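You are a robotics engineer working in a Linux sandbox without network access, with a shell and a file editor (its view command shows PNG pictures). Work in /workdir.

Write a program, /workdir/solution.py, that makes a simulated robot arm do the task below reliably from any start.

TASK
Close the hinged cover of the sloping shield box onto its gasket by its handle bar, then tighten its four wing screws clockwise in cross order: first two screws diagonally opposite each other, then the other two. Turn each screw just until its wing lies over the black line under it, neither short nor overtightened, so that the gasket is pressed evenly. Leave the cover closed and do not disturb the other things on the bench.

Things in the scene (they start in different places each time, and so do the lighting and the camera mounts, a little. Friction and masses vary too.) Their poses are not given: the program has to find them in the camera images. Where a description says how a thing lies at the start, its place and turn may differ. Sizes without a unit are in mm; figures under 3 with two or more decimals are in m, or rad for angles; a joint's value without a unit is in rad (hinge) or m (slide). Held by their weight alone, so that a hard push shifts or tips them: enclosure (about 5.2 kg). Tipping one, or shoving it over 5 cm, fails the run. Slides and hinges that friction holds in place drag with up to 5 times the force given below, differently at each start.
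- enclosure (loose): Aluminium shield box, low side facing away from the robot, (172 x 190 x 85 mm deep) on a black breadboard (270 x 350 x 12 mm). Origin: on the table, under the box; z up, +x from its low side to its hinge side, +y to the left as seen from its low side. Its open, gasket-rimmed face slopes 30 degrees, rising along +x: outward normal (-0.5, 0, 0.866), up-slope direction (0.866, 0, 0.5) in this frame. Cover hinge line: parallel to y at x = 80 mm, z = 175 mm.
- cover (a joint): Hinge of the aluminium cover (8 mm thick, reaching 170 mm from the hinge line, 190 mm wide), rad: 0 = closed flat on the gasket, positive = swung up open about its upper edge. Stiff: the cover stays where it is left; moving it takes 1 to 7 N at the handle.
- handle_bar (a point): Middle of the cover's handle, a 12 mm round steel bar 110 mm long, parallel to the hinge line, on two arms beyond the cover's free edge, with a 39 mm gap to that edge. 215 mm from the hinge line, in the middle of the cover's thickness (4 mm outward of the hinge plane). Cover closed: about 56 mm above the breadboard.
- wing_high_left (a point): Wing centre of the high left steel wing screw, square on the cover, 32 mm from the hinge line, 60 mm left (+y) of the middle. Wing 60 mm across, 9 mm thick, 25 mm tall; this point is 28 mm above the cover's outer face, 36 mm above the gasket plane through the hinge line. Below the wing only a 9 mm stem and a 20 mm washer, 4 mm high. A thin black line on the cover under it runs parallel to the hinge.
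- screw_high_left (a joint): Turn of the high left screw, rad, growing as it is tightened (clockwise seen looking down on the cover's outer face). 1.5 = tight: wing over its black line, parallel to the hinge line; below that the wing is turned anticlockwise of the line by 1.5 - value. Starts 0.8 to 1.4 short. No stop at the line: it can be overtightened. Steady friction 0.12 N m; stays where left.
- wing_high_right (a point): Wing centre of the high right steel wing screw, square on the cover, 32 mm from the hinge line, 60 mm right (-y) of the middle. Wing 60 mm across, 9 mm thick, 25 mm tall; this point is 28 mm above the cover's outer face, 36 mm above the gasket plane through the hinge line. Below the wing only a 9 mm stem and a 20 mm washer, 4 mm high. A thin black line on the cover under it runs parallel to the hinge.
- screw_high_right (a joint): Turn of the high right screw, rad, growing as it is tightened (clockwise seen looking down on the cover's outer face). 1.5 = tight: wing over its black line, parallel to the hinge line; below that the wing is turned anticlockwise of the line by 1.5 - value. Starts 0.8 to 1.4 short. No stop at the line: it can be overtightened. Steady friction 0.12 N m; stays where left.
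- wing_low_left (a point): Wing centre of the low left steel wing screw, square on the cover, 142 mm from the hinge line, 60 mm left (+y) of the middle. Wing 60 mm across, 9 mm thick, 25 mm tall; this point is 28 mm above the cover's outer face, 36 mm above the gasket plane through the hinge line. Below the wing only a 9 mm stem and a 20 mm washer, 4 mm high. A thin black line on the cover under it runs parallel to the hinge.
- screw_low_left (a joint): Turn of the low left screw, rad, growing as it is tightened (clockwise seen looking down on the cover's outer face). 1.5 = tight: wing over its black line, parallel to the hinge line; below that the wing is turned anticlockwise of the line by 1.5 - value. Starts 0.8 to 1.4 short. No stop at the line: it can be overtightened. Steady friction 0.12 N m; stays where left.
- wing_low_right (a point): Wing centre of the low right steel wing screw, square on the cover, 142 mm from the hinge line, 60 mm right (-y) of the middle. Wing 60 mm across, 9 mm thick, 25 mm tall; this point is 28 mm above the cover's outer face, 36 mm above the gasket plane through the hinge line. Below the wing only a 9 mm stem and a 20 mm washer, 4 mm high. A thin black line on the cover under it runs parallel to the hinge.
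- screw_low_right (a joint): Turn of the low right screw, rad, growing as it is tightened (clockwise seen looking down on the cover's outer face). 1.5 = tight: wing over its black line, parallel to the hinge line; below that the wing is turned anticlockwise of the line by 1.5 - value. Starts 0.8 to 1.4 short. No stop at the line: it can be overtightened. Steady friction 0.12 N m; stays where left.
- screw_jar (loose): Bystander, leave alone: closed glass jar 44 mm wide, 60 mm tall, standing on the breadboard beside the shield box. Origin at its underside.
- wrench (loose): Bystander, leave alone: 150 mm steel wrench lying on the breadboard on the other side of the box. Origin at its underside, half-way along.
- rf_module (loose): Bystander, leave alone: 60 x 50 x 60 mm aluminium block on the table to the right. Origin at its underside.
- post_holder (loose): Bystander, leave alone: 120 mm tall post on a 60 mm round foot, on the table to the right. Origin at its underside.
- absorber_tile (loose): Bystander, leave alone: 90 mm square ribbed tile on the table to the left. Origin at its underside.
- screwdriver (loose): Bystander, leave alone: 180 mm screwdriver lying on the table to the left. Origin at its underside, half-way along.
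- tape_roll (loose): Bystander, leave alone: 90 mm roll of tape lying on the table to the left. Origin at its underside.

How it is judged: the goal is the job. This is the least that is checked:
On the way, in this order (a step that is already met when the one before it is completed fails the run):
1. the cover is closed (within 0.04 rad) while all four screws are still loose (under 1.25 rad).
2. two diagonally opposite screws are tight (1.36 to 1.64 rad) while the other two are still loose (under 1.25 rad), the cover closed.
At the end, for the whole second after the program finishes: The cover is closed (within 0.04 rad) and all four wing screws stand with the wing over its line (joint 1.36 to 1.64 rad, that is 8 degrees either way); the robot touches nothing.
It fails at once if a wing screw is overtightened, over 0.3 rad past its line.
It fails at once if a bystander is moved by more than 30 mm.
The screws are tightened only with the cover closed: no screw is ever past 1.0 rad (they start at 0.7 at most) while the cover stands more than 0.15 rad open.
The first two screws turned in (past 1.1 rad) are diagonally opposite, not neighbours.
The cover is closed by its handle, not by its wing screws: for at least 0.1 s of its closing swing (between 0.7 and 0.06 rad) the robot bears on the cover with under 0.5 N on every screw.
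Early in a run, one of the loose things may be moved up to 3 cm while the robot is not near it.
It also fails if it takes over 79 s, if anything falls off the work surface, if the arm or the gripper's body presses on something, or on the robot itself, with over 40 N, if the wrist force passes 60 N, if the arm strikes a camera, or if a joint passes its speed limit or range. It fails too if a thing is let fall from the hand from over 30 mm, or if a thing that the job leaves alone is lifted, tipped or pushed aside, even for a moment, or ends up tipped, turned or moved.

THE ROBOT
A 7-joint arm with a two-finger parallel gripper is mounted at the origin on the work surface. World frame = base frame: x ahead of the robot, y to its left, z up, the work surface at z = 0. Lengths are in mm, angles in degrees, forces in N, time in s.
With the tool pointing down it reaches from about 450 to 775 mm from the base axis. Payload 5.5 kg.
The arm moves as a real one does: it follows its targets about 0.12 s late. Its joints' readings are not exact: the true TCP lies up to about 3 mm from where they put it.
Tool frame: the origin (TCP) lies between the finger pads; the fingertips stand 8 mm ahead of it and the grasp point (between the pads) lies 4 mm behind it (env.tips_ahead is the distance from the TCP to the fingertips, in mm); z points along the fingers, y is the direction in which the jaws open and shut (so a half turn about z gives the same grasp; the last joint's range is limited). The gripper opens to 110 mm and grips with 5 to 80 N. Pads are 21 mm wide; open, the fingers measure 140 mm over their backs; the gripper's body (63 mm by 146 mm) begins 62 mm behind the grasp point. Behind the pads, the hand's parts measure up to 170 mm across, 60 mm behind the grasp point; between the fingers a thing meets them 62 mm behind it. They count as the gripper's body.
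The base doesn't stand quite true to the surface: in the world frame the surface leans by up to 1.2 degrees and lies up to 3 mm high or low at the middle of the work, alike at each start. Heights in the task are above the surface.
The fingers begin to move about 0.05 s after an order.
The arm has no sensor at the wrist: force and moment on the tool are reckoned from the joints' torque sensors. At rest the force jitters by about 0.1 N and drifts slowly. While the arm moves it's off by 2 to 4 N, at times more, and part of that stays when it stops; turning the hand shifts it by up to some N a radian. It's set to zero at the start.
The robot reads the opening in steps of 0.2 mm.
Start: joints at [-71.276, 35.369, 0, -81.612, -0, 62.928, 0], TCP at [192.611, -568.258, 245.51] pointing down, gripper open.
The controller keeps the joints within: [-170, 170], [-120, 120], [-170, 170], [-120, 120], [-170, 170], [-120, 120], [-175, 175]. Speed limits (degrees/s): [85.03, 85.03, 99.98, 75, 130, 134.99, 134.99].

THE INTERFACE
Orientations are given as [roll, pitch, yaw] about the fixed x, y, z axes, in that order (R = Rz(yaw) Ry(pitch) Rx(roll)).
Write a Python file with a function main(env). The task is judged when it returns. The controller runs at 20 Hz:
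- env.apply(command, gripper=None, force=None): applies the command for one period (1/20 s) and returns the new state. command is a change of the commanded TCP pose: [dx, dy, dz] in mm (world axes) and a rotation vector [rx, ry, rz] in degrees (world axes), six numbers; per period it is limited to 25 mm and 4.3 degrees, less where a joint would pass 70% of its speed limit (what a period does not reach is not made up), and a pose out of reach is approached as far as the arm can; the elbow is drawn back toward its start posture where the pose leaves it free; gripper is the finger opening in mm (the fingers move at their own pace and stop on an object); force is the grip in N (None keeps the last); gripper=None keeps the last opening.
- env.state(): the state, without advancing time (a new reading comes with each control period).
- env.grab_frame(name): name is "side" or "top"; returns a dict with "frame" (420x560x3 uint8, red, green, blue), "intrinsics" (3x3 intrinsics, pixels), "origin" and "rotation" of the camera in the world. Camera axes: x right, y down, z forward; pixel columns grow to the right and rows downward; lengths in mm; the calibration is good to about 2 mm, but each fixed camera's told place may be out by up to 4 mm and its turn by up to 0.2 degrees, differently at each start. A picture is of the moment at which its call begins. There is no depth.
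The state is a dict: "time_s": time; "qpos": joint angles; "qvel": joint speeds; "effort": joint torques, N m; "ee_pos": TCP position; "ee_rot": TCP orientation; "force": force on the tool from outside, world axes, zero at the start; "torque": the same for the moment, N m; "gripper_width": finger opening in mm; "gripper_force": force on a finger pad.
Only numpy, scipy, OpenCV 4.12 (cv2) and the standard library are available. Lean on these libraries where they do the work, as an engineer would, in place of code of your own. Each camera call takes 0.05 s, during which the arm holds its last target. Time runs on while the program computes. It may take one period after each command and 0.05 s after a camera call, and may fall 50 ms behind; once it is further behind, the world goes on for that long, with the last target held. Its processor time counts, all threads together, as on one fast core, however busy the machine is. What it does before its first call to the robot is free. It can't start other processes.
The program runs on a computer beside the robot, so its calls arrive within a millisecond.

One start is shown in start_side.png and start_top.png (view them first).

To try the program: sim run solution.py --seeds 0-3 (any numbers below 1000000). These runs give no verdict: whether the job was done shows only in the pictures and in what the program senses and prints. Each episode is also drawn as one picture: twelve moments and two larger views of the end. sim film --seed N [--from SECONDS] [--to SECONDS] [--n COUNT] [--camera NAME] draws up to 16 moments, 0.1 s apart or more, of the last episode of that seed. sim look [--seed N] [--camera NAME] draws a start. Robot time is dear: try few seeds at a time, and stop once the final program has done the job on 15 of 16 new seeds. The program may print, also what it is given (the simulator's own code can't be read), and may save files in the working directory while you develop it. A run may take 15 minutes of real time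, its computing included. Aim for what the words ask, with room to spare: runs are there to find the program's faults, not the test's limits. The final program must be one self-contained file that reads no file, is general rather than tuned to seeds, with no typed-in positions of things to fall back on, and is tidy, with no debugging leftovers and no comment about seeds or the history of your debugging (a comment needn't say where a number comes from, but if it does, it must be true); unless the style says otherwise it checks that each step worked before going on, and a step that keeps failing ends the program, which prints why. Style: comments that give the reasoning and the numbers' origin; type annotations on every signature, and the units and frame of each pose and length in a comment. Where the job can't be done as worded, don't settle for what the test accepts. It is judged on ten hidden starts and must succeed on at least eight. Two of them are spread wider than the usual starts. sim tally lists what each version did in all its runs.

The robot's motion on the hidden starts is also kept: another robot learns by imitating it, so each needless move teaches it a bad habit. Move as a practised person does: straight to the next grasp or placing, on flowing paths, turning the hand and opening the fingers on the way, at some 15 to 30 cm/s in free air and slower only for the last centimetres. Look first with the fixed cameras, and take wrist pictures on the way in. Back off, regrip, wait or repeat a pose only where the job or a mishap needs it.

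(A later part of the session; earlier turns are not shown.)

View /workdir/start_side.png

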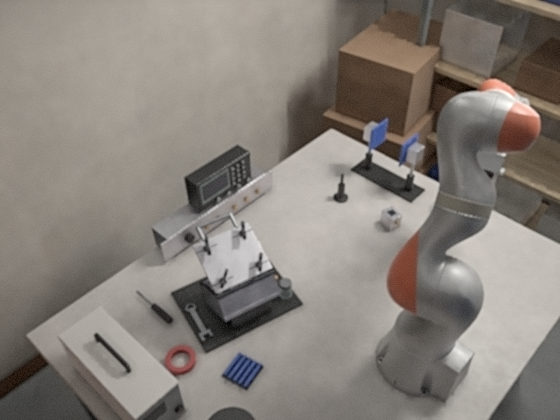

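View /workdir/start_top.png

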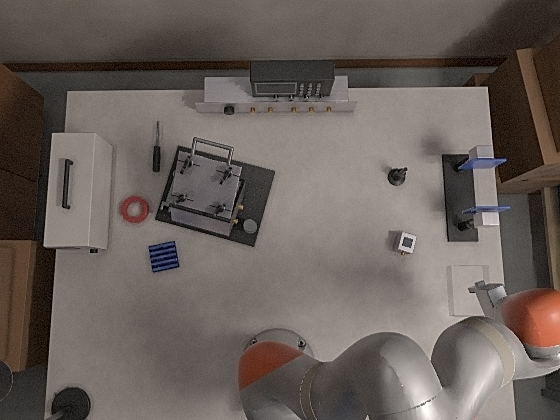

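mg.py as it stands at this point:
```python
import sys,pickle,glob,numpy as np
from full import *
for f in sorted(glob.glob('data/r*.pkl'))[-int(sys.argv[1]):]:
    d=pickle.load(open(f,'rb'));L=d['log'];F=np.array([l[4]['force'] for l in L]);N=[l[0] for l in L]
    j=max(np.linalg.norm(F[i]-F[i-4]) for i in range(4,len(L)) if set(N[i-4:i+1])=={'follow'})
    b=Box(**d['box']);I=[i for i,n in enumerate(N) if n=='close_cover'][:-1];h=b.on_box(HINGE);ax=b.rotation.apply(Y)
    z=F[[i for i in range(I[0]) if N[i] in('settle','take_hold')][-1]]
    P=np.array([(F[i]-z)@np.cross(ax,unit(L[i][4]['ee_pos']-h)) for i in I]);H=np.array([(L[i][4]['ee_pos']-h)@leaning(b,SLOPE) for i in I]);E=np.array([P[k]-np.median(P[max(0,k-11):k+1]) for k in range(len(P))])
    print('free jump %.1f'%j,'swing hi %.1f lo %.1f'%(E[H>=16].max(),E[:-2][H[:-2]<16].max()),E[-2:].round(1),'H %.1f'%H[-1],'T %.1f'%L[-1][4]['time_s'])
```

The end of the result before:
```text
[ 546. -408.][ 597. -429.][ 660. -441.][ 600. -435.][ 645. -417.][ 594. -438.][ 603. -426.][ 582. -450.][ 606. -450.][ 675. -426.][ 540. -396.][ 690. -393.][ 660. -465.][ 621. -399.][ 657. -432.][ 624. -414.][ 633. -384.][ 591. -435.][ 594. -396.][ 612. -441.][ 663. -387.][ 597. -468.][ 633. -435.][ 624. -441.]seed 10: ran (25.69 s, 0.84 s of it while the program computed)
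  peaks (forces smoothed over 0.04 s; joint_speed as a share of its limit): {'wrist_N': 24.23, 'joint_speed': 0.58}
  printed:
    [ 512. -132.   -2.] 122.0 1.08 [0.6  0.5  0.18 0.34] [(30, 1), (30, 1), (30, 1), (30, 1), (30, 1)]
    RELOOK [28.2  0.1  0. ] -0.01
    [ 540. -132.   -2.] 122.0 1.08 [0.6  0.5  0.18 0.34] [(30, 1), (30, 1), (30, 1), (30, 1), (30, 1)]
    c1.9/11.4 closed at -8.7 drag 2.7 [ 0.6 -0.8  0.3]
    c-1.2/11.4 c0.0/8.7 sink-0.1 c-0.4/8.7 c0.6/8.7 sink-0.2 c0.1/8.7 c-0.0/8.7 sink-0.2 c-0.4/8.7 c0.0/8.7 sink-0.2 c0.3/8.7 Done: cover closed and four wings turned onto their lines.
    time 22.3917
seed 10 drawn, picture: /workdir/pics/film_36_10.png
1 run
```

```bash
cd /workdir; sim run dev.py --seeds 100-107 | grep -v -e 'printed' -e drawn; python3 chk.py 8; python3 mg.py 8
```

View /workdir/z.png

```text
seed 100: ran (25.21 s, 0.36 s of it while the program computed)
  peaks (forces smoothed over 0.04 s; joint_speed as a share of its limit): {'wrist_N': 25.92, 'joint_speed': 0.59}
    [610.  17.  -1.] 146.0 1.11 [0.34 0.5  0.64 0.14] [(20, 1), (30, 1), (30, 1), (30, 1), (22, 1)]
    c1.5/11.4 closed at -0.2 drag 3.5 [-1.4  0.8  0.6]
    c2.4/11.4 c-2.0/8.7 sink-0.4 c1.6/8.7 c-1.3/8.7 sink-0.2 c0.4/8.7 c0.1/8.7 sink-0.2 c0.3/8.7 c0.3/8.7 sink-0.3 c-0.2/10.4 Done: cover closed and four wings turned onto their lines.
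    time 21.7583
seed 101: ran (23.41 s, 0.31 s of it while the program computed)
  peaks (forces smoothed over 0.04 s; joint_speed as a share of its limit): {'wrist_N': 28.38, 'joint_speed': 0.59}
    [521. -55.  -1.] 142.0 1.02 [0.34 0.62 0.64 0.68] [(30, 1), (30, 1), (30, 1), (30, 1), (30, 1)]
    c4.5/11.4 closed at 0.7 drag 2.4 [-1.   0.7  0.6]
    c1.4/11.4 c-0.4/8.7 sink-0.2 c0.1/8.7 c-0.2/8.7 sink-0.2 c0.3/8.7 c-0.1/8.7 sink-0.1 c-0.0/8.7 c0.0/8.7 sink-0.2 c0.0/8.7 Done: cover closed and four wings turned onto their lines.
    time 20.1583
seed 102: ran (24.31 s, 0.26 s of it while the program computed)
  peaks (forces smoothed over 0.04 s; joint_speed as a share of its limit): {'wrist_N': 19.61, 'joint_speed': 0.58}
    [565. -28.   0.] 137.0 1.19 [0.42 0.6  0.36 0.66] [(30, 1), (30, 1), (30, 1), (30, 1), (30, 1)]
    c3.8/11.4 closed at 0.4 drag 3.1 [-0.2  0.2  0.4]
    c0.7/11.4 c0.1/8.7 sink-0.2 c-0.2/8.7 c0.2/8.7 sink-0.2 c0.2/8.7 c-0.1/8.7 sink-0.2 c-0.2/8.7 c0.1/8.7 sink-0.2 c0.1/8.7 Done: cover closed and four wings turned onto their lines.
    time 20.9583
seed 103: ran (25.71 s, 0.31 s of it while the program computed)
  peaks (forces smoothed over 0.04 s; joint_speed as a share of its limit): {'wrist_N': 22.66, 'joint_speed': 0.59}
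    [556. -76.  -1.] 146.0 1.28 [0.5  0.34 0.2  0.52] [(28, 1), (30, 1), (30, 1), (30, 1), (30, 1)]
    c-4.4/11.4 closed at -1.8 drag 4.1 [-0.  -0.2  0.1]
    c-0.1/11.4 c4.0/8.7 sink-0.5 c-1.4/8.7 c0.8/8.7 sink-0.2 c-0.7/8.7 c0.5/8.7 sink-0.2 c0.0/8.7 c0.2/8.7 sink-0.2 c-0.3/8.7 Done: cover closed and four wings turned onto their lines.
    time 22.3583
seed 104: ran (24.22 s, 0.32 s of it while the program computed)
  peaks (forces smoothed over 0.04 s; joint_speed as a share of its limit): {'wrist_N': 26.29, 'joint_speed': 0.6}
    [543.  -4.  -2.] 145.0 1.04 [0.4  0.54 0.54 0.52] [(30, 1), (30, 1), (30, 1), (30, 1), (30, 1)]
    c0.4/11.4 closed at -1.8 drag 4.5 [-0.4  0.7  0.6]
    c1.1/11.4 c-1.1/8.7 sink-0.4 c0.8/8.7 c-0.9/8.7 sink-0.1 c0.2/8.7 c0.1/8.7 sink-0.1 c0.2/8.7 c0.1/8.7 sink-0.2 c-0.2/8.7 Done: cover closed and four wings turned onto their lines.
    time 20.9167
seed 105: ran (25.37 s, 0.32 s of it while the program computed)
  peaks (forces smoothed over 0.04 s; joint_speed as a share of its limit): {'wrist_N': 17.81, 'joint_speed': 0.59}
    [580. 192.   0.] 173.0 1.05 [0.44 0.64 0.28 0.48] [(18, 1), (30, 1), (30, 1), (30, 1), (22, 1)]
    c0.6/11.4 closed at -2.3 drag 5.5 [-1.3  0.2  0.6]
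    c2.7/11.4 c0.3/8.7 sink-0.2 c0.6/8.7 c-0.1/8.7 sink-0.2 c0.4/8.7 c-0.2/8.7 sink-0.2 c-0.2/8.7 c0.1/9.2 sink-0.2 c0.2/10.4 Done: cover closed and four wings turned onto their lines.
    time 21.9167
seed 106: ran (26.19 s, 0.34 s of it while the program computed)
  peaks (forces smoothed over 0.04 s; joint_speed as a share of its limit): {'wrist_N': 17.99, 'joint_speed': 0.6}
    [577. -49.   0.] 139.0 1.31 [0.22 0.26 0.16 0.26] [(28, 1), (30, 1), (30, 1), (30, 1), (30, 1)]
    c4.6/11.4 closed at 0.1 drag 5.1 [-0.7  0.8  0.7]
    c1.6/11.4 c-1.8/8.7 sink-0.2 c0.2/8.7 c0.2/8.7 sink-0.2 c0.6/8.7 c-0.1/8.7 sink-0.2 c-0.5/8.7 c-0.1/8.7 sink-0.1 c0.5/8.7 Done: cover closed and four wings turned onto their lines.
    time 22.7917
seed 107: ran (24.91 s, 0.36 s of it while the program computed)
  peaks (forces smoothed over 0.04 s; joint_speed as a share of its limit): {'wrist_N': 26.34, 'joint_speed': 0.55}
    [523. -60.  -1.] 161.0 1.09 [0.72 0.42 0.18 0.2 ] [(30, 1), (30, 1), (30, 1), (30, 1), (30, 1)]
    c3.7/11.4 closed at -1.2 drag 2.8 [-0.7  0.7  0.4]
    c1.1/11.4 c-1.2/8.7 sink-0.5 c1.1/8.7 c-1.4/9.0 sink-0.2 c0.6/9.0 c-0.0/8.7 sink-0.2 c0.1/8.7 c-0.0/8.7 sink-0.2 c0.1/8.7 Done: cover closed and four wings turned onto their lines.
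    time 21.6583
8 run
[565. -28.] yaw 137 q0 1.19 moved [-0.1 -0. ] -0.02deg q -0.010 -0.009 [1.2  1.48 1.5  1.54] Fmax 24 close_cover 6.8s
[556. -76.] yaw 146 q0 1.28 moved [-0.5  0.1] -0.15deg q 0.005 -0.002 [1.54 1.44 1.49 1.52] Fmax 26 close_cover 7.1s
[521. -55.] yaw 142 q0 1.02 moved [-0.  0.] 0.04deg q -0.030 0.001 [1.47 1.49 1.52 1.51] Fmax 35 close_cover 6.5s
[610.  17.] yaw 146 q0 1.11 moved [-1.3 -0.7] -0.39deg q 0.005 0.002 [1.25 1.49 1.49 1.52] Fmax 31 close_cover 7.0s
[543.  -4.] yaw 145 q0 1.04 moved [-0.8 -0.6] -0.20deg q -0.035 0.000 [1.8  1.48 1.49 1.8 ] Fmax 32 close_cover 6.8s
[580. 192.] yaw 173 q0 1.05 moved [-0.  -0.2] 0.01deg q 0.020 0.003 [1.5  1.5  1.46 1.48] Fmax 23 close_cover 7.6s
[577. -49.] yaw 139 q0 1.31 moved [-0.5  0.4] 0.09deg q -0.010 0.002 [1.55 1.5  1.51 1.41] Fmax 25 close_cover 7.1s
[523. -60.] yaw 161 q0 1.09 moved [-0.3 -0.5] -0.13deg q -0.010 -0.010 [1.48 1.47 1.49 1.53] Fmax 33 close_cover 6.9s
free jump 6.2 swing hi 6.4 lo 1.5 [-0.6 11.1] H 0.4 T 21.0
free jump 5.3 swing hi 1.8 lo 1.1 [-0.2 16. ] H -1.8 T 22.4
free jump 5.2 swing hi 6.8 lo 0.7 [ 7.9 23.1] H 0.7 T 20.2
free jump 5.9 swing hi 6.5 lo 2.2 [ 6.6 18. ] H 0.2 T 21.8
free jump 5.7 swing hi 3.0 lo 1.3 [ 0.6 19.4] H -1.8 T 20.9
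free jump 5.8 swing hi 3.6 lo 0.7 [ 1.4 11.6] H -1.7 T 21.9
free jump 7.5 swing hi 6.8 lo 1.4 [ 1.  10.5] H 0.2 T 22.8
free jump 5.0 swing hi 7.9 lo 0.4 [ 3.9 20.9] H -1.2 T 21.7
```

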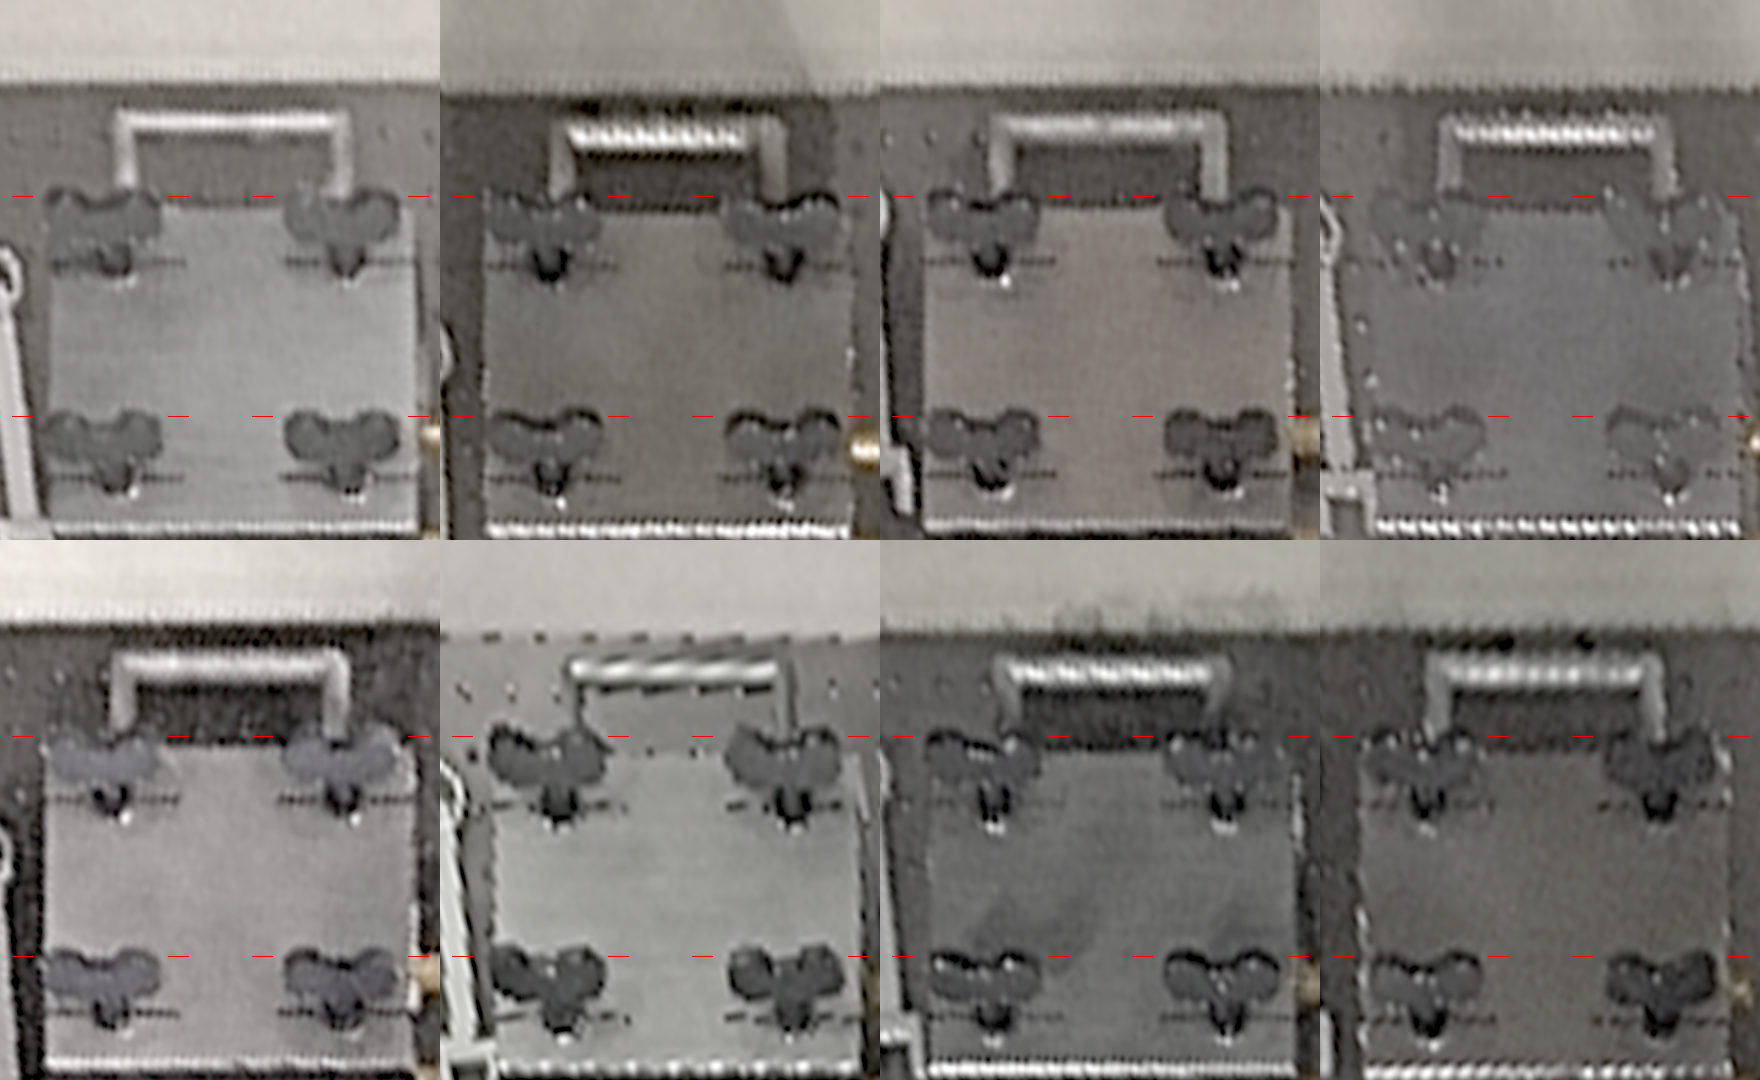

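```bash
cd /workdir; sim run dev.py --seeds 108-115 | grep -v -e 'printed' -e drawn; python3 chk.py 8; python3 mg.py 8; sim run solution.py --seeds 116-117; grep -c DBG solution.py; awk 'length>100' solution.py; grep -n 'print' solution.py
```

View /workdir/z.png

```text
seed 108: ran (25.1 s, 0.35 s of it while the program computed)
  peaks (forces smoothed over 0.04 s; joint_speed as a share of its limit): {'wrist_N': 21.96, 'joint_speed': 0.6}
    [604. -70.  -1.] 134.0 0.99 [0.62 0.38 0.16 0.36] [(22, 1), (30, 1), (30, 1), (30, 1), (25, 1)]
    c2.5/11.4 closed at -1.0 drag 3.1 [-0.4  0.3  0.5]
    c1.3/11.4 c0.4/8.7 sink-0.2 c-0.2/8.7 c0.4/8.7 sink-0.2 c0.3/8.7 c-0.1/8.7 sink-0.2 c-0.3/8.7 c0.2/8.7 sink-0.2 c0.3/9.4 Done: cover closed and four wings turned onto their lines.
    time 21.65
seed 109: ran (26.12 s, 0.32 s of it while the program computed)
  peaks (forces smoothed over 0.04 s; joint_speed as a share of its limit): {'wrist_N': 19.97, 'joint_speed': 0.58}
    [533. 161.  -1.] 142.0 1.14 [0.4  0.2  0.22 0.44] [(30, 1), (30, 1), (30, 1), (30, 1), (30, 1)]
    c2.8/11.4 closed at -1.4 drag 2.9 [-1.1  0.9  0.8]
    c1.9/11.4 c-1.5/8.7 sink-0.4 c1.2/8.7 c-1.7/8.7 sink-0.2 c-0.0/8.7 c0.2/8.7 sink-0.2 c0.5/8.7 c0.2/8.7 sink-0.2 c-0.7/8.7 Done: cover closed and four wings turned onto their lines.
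    time 22.8167
seed 110: ran (24.93 s, 0.33 s of it while the program computed)
  peaks (forces smoothed over 0.04 s; joint_speed as a share of its limit): {'wrist_N': 24.96, 'joint_speed': 0.56}
    [527. 103.   1.] 166.0 1.0 [0.52 0.14 0.62 0.18] [(30, 1), (30, 1), (30, 1), (30, 1), (30, 1)]
    c0.3/11.4 closed at 3.0 drag 5.0 [-1.4  0.9  0.7]
    c1.9/11.4 c-2.7/8.7 sink-0.4 c1.7/8.7 c-1.7/8.7 sink-0.2 c0.3/8.7 c0.1/8.7 sink-0.1 c0.1/8.7 c0.1/8.7 sink-0.2 c-0.0/8.7 Done: cover closed and four wings turned onto their lines.
    time 21.6333
seed 111: ran (25.01 s, 0.36 s of it while the program computed)
  peaks (forces smoothed over 0.04 s; joint_speed as a share of its limit): {'wrist_N': 20.62, 'joint_speed': 0.58}
    [597. -94.  -1.] 170.0 1.23 [0.72 0.6  0.22 0.26] [(15, 1), (25, 1), (30, 1), (30, 1), (22, 1)]
    c2.7/11.4 closed at 0.0 drag 5.1 [-3.1  0.4  0.3]
    c3.4/11.4 c-0.5/9.2 sink-0.5 c2.2/9.4 c-3.5/8.7 sink-0.2 c1.1/8.7 c-0.3/8.7 sink-0.2 c1.1/8.7 c0.3/9.0 sink-0.2 c-0.5/10.2 Done: cover closed and four wings turned onto their lines.
    time 21.6583
seed 112: ran (25.22 s, 0.32 s of it while the program computed)
  peaks (forces smoothed over 0.04 s; joint_speed as a share of its limit): {'wrist_N': 23.53, 'joint_speed': 0.6}
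    [591.  17.   1.] 130.0 0.92 [0.24 0.58 0.38 0.28] [(30, 1), (30, 1), (30, 1), (30, 1), (30, 1)]
    c2.3/11.4 closed at 0.1 drag 4.5 [-0.3  0.9  0.7]
    c1.1/11.4 c-0.5/8.7 sink-0.2 c-0.1/8.7 c0.4/8.7 sink-0.2 c0.3/8.7 c-0.3/8.7 sink-0.2 c-0.3/8.7 c0.0/8.7 sink-0.2 c0.3/8.7 Done: cover closed and four wings turned onto their lines.
    time 21.7667
seed 113: ran (25.01 s, 0.26 s of it while the program computed)
  peaks (forces smoothed over 0.04 s; joint_speed as a share of its limit): {'wrist_N': 22.02, 'joint_speed': 0.58}
    [535. -40.  -0.] 143.0 1.08 [0.22 0.4  0.72 0.12] [(30, 1), (30, 1), (30, 1), (30, 1), (30, 1)]
    c5.3/11.4 closed at -4.5 drag 4.2 [-0.2 -0.1  0.3]
    c0.2/11.4 c2.1/8.7 sink-0.2 c-0.5/8.7 c-0.2/8.7 sink-0.2 c-0.0/8.7 c0.1/8.7 sink-0.1 c-0.1/8.7 c0.2/8.7 sink-0.2 c-0.1/8.7 Done: cover closed and four wings turned onto their lines.
    time 21.7583
seed 114: ran (24.45 s, 0.35 s of it while the program computed)
  peaks (forces smoothed over 0.04 s; joint_speed as a share of its limit): {'wrist_N': 23.49, 'joint_speed': 0.6}
    [ 539. -163.   -2.] 149.0 1.15 [0.42 0.32 0.5  0.62] [(25, 1), (30, 1), (30, 1), (30, 1), (30, 1)]
    c2.6/11.4 closed at -1.2 drag 4.6 [-0.7  0.5  0.5]
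    c1.4/11.4 c-3.7/8.7 sink-0.4 c2.0/8.7 c-1.6/8.7 sink-0.2 c0.5/8.7 c0.0/8.7 sink-0.2 c0.1/8.7 c0.0/8.7 sink-0.2 c-0.1/8.7 Done: cover closed and four wings turned onto their lines.
    time 21.15
seed 115: ran (24.85 s, 0.35 s of it while the program computed)
  peaks (forces smoothed over 0.04 s; joint_speed as a share of its limit): {'wrist_N': 23.63, 'joint_speed': 0.6}
    [576. -60.  -1.] 146.0 0.89 [0.34 0.48 0.18 0.24] [(25, 1), (30, 1), (30, 1), (30, 1), (28, 1)]
    c1.8/11.4 closed at 2.0 drag 3.3 [-0.9  0.6  0.6]
    c1.6/11.4 c-0.3/8.7 sink-0.2 c0.2/8.7 c-0.5/8.7 sink-0.2 c0.2/8.7 c-0.1/8.7 sink-0.2 c0.0/8.7 c0.2/8.7 sink-0.2 c0.2/9.0 Done: cover closed and four wings turned onto their lines.
    time 21.5
8 run
[527. 103.] yaw 166 q0 1.00 moved [-0.5 -0.7] -0.12deg q 0.020 0.002 [1.71 1.49 1.49 1.78] Fmax 32 close_cover 6.8s
[533. 161.] yaw 142 q0 1.14 moved [-0.9 -0.9] -0.45deg q -0.035 0.006 [1.51 1.49 1.54 1.52] Fmax 26 close_cover 7.4s
[597. -94.] yaw 170 q0 1.23 moved [-1.3 -1. ] -0.75deg q -0.005 0.014 [1.48 1.47 1.47 1.2 ] Fmax 24 close_cover 7.0s
[604. -70.] yaw 134 q0 0.99 moved [-0.1  0.1] -0.05deg q 0.015 -0.002 [1.52 1.48 1.49 1.46] Fmax 28 close_cover 6.7s
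[535. -40.] yaw 143 q0 1.08 moved [-0.  0.] -0.04deg q -0.020 0.000 [1.55 1.5  1.57 1.39] Fmax 29 close_cover 6.9s
[ 539. -163.] yaw 149 q0 1.15 moved [-0.7 -0.6] -0.26deg q -0.025 -0.014 [1.48 1.53 1.49 1.53] Fmax 27 close_cover 6.7s
[591.  17.] yaw 130 q0 0.92 moved [-0.3 -0.3] -0.06deg q -0.025 -0.021 [1.52 1.57 1.51 1.53] Fmax 29 close_cover 6.7s
[576. -60.] yaw 146 q0 0.89 moved [-0.1 -0.2] 0.05deg q -0.025 0.006 [1.51 1.49 1.5  1.51] Fmax 30 close_cover 6.3s
free jump 6.9 swing hi 2.6 lo 1.1 [ 1.6 17.3] H 3.0 T 21.6
free jump 5.2 swing hi 7.4 lo 1.4 [ 1.  12.1] H -1.5 T 22.8
free jump 6.3 swing hi 7.0 lo 0.2 [-0.1 15.3] H 1.0 T 21.7
free jump 5.8 swing hi 7.5 lo 1.4 [ 0.7 16. ] H -0.8 T 21.6
free jump 6.5 swing hi 7.6 lo 0.8 [ 1.1 17.7] H -4.5 T 21.8
free jump 6.3 swing hi 7.7 lo 1.0 [ 0.8 16.4] H -1.1 T 21.1
free jump 6.3 swing hi 7.1 lo 0.8 [ 0.  18.1] H 0.1 T 21.8
free jump 6.0 swing hi 7.7 lo 2.5 [ 1.7 18.9] H 2.2 T 21.5
seed 116: ran (23.09 s, 0.29 s of it while the program computed)
  peaks (forces smoothed over 0.04 s; joint_speed as a share of its limit): {'wrist_N': 18.4, 'joint_speed': 0.55}
  printed:
    Done: cover closed and four wings turned onto their lines.
seed 117: ran (23.64 s, 0.29 s of it while the program computed)
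  peaks (forces smoothed over 0.04 s; joint_speed as a share of its limit): {'wrist_N': 20.33, 'joint_speed': 0.55}
  printed:
    Done: cover closed and four wings turned onto their lines.
seed 116 drawn, picture: /workdir/pics/film_54_116.png
seed 117 drawn, picture: /workdir/pics/film_54_117.png
2 run
0
791:        print("Done: cover closed and four wings turned onto their lines.")
793:        print(f"Stopped: {reason}.")
```

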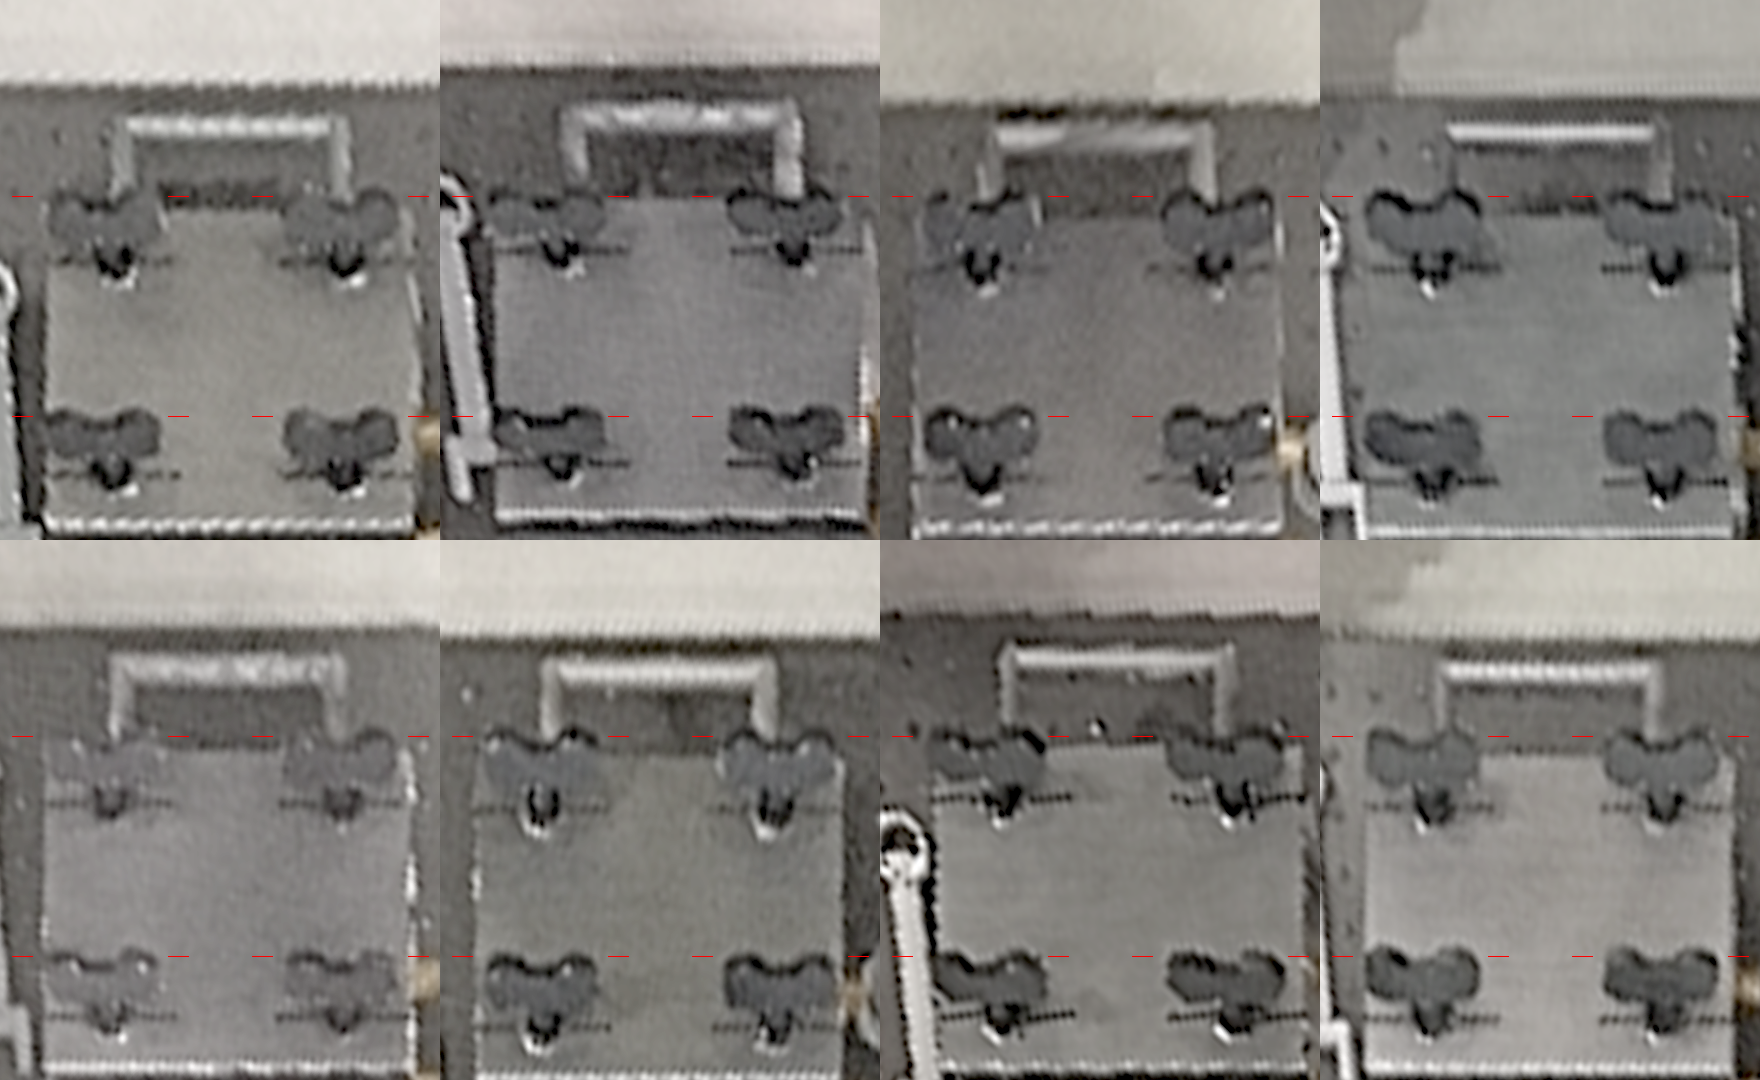

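```bash
cd /workdir; python3 - <<'E'
import pickle,glob,cv2,numpy as np
R=[]
for f in sorted(glob.glob('data/r*.pkl'))[-16:]:
    d=pickle.load(open(f,'rb'));a=d['shots'][0][1]['frame'][100:300,100:460,1];e=d['end']['top'][0]['frame'][100:300,100:460,1]
    R.append(cv2.resize(np.dstack([a,a,e]),None,fx=1.35,fy=1.35,interpolation=2))
cv2.imwrite('z.png',np.vstack([np.hstack(R[i:i+4]) for i in range(0,16,4)]))
E
sim tally solution.py
```

View /workdir/z.png

View /workdir/pics/film_54_116.png

```text
versions 1-1: 2 runs
version 2, cap.py: 22 runs, on seeds 2-23; peak wrist force 0 N, highest fall 0 mm, largest shift of a thing to be left alone 0 mm
version 3, dev.py: 1 runs, on seeds 3; peak wrist force 23 N, highest fall 0 mm, largest shift of a thing to be left alone 9 mm
version 4, dev.py: 2 runs, on seeds 3,6; peak wrist force 23 N, highest fall 0 mm, largest shift of a thing to be left alone 9 mm
version 5, dev.py: 2 runs, on seeds 3,8; peak wrist force 34 N, highest fall 0 mm, largest shift of a thing to be left alone 2 mm
version 6, dev.py: 2 runs, on seeds 0-1; peak wrist force 36 N, highest fall 0 mm, largest shift of a thing to be left alone 4 mm
version 7, dev.py: 1 runs, on seeds 12; peak wrist force 24 N, highest fall 0 mm, largest shift of a thing to be left alone 0 mm
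version 8, dev.py: 1 runs, on seeds 1; peak wrist force 20 N, highest fall 0 mm, largest shift of a thing to be left alone 0 mm
version 9, dev.py: 1 runs, on seeds 1; peak wrist force 21 N, highest fall 0 mm, largest shift of a thing to be left alone 1 mm
version 10, dev.py: 1 runs, on seeds 11; peak wrist force 23 N, highest fall 0 mm, largest shift of a thing to be left alone 3 mm
version 11, dev.py: 1 runs, on seeds 10; peak wrist force 24 N, highest fall 0 mm, largest shift of a thing to be left alone 0 mm
version 12, dev.py: 16 runs, on seeds 100-115; peak wrist force 28 N, highest fall 0 mm, largest shift of a thing to be left alone 3 mm
version 13, solution.py as it stands: 2 runs, on seeds 116-117; peak wrist force 20 N, highest fall 0 mm, largest shift of a thing to be left alone 0 mm
```

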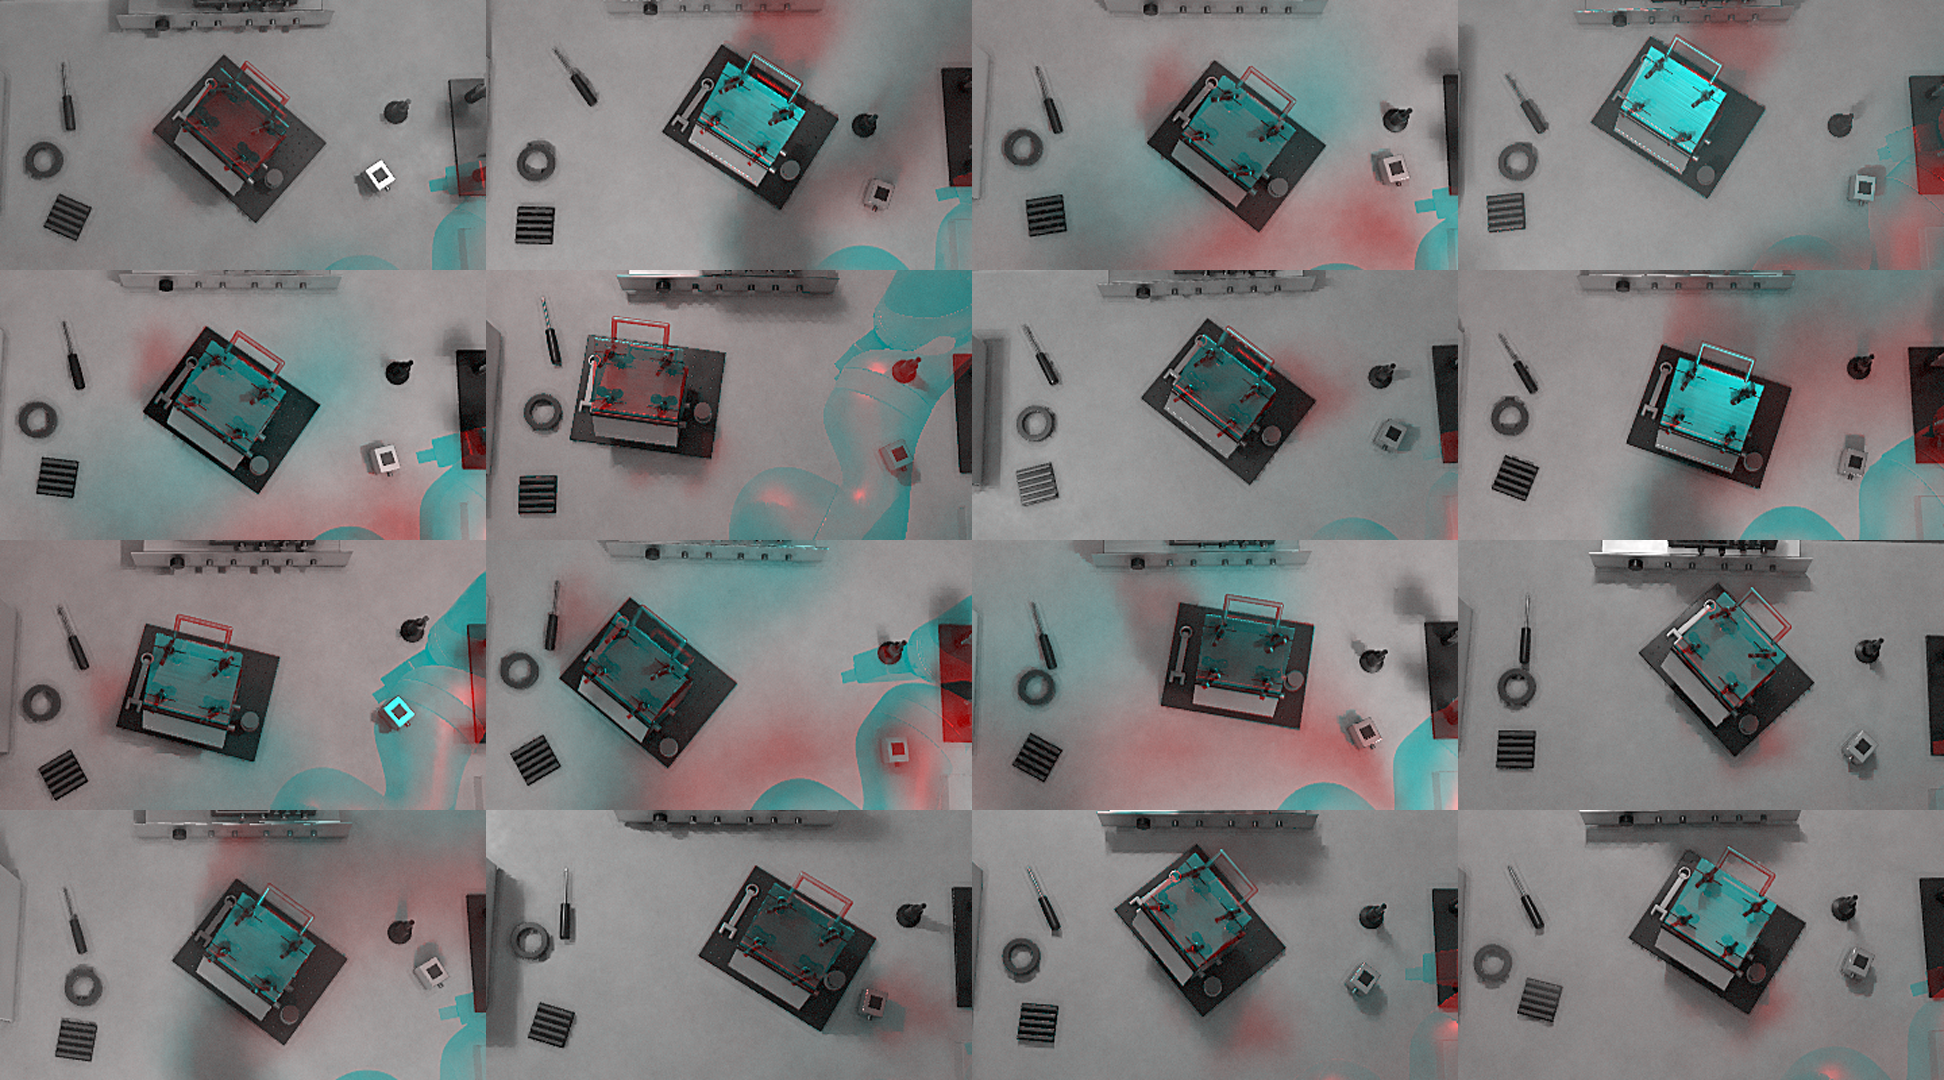

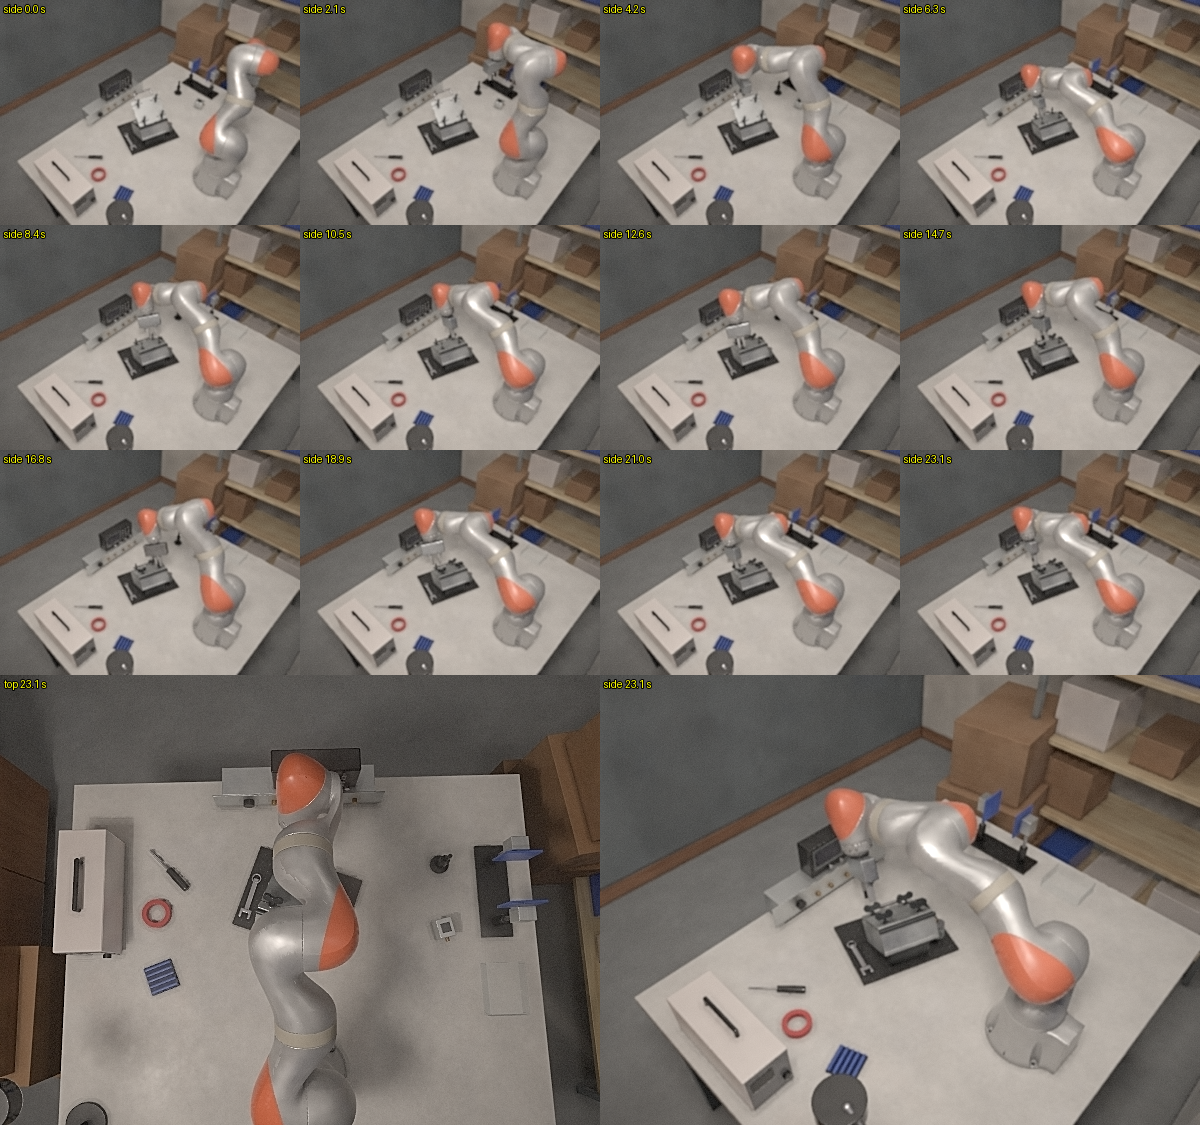

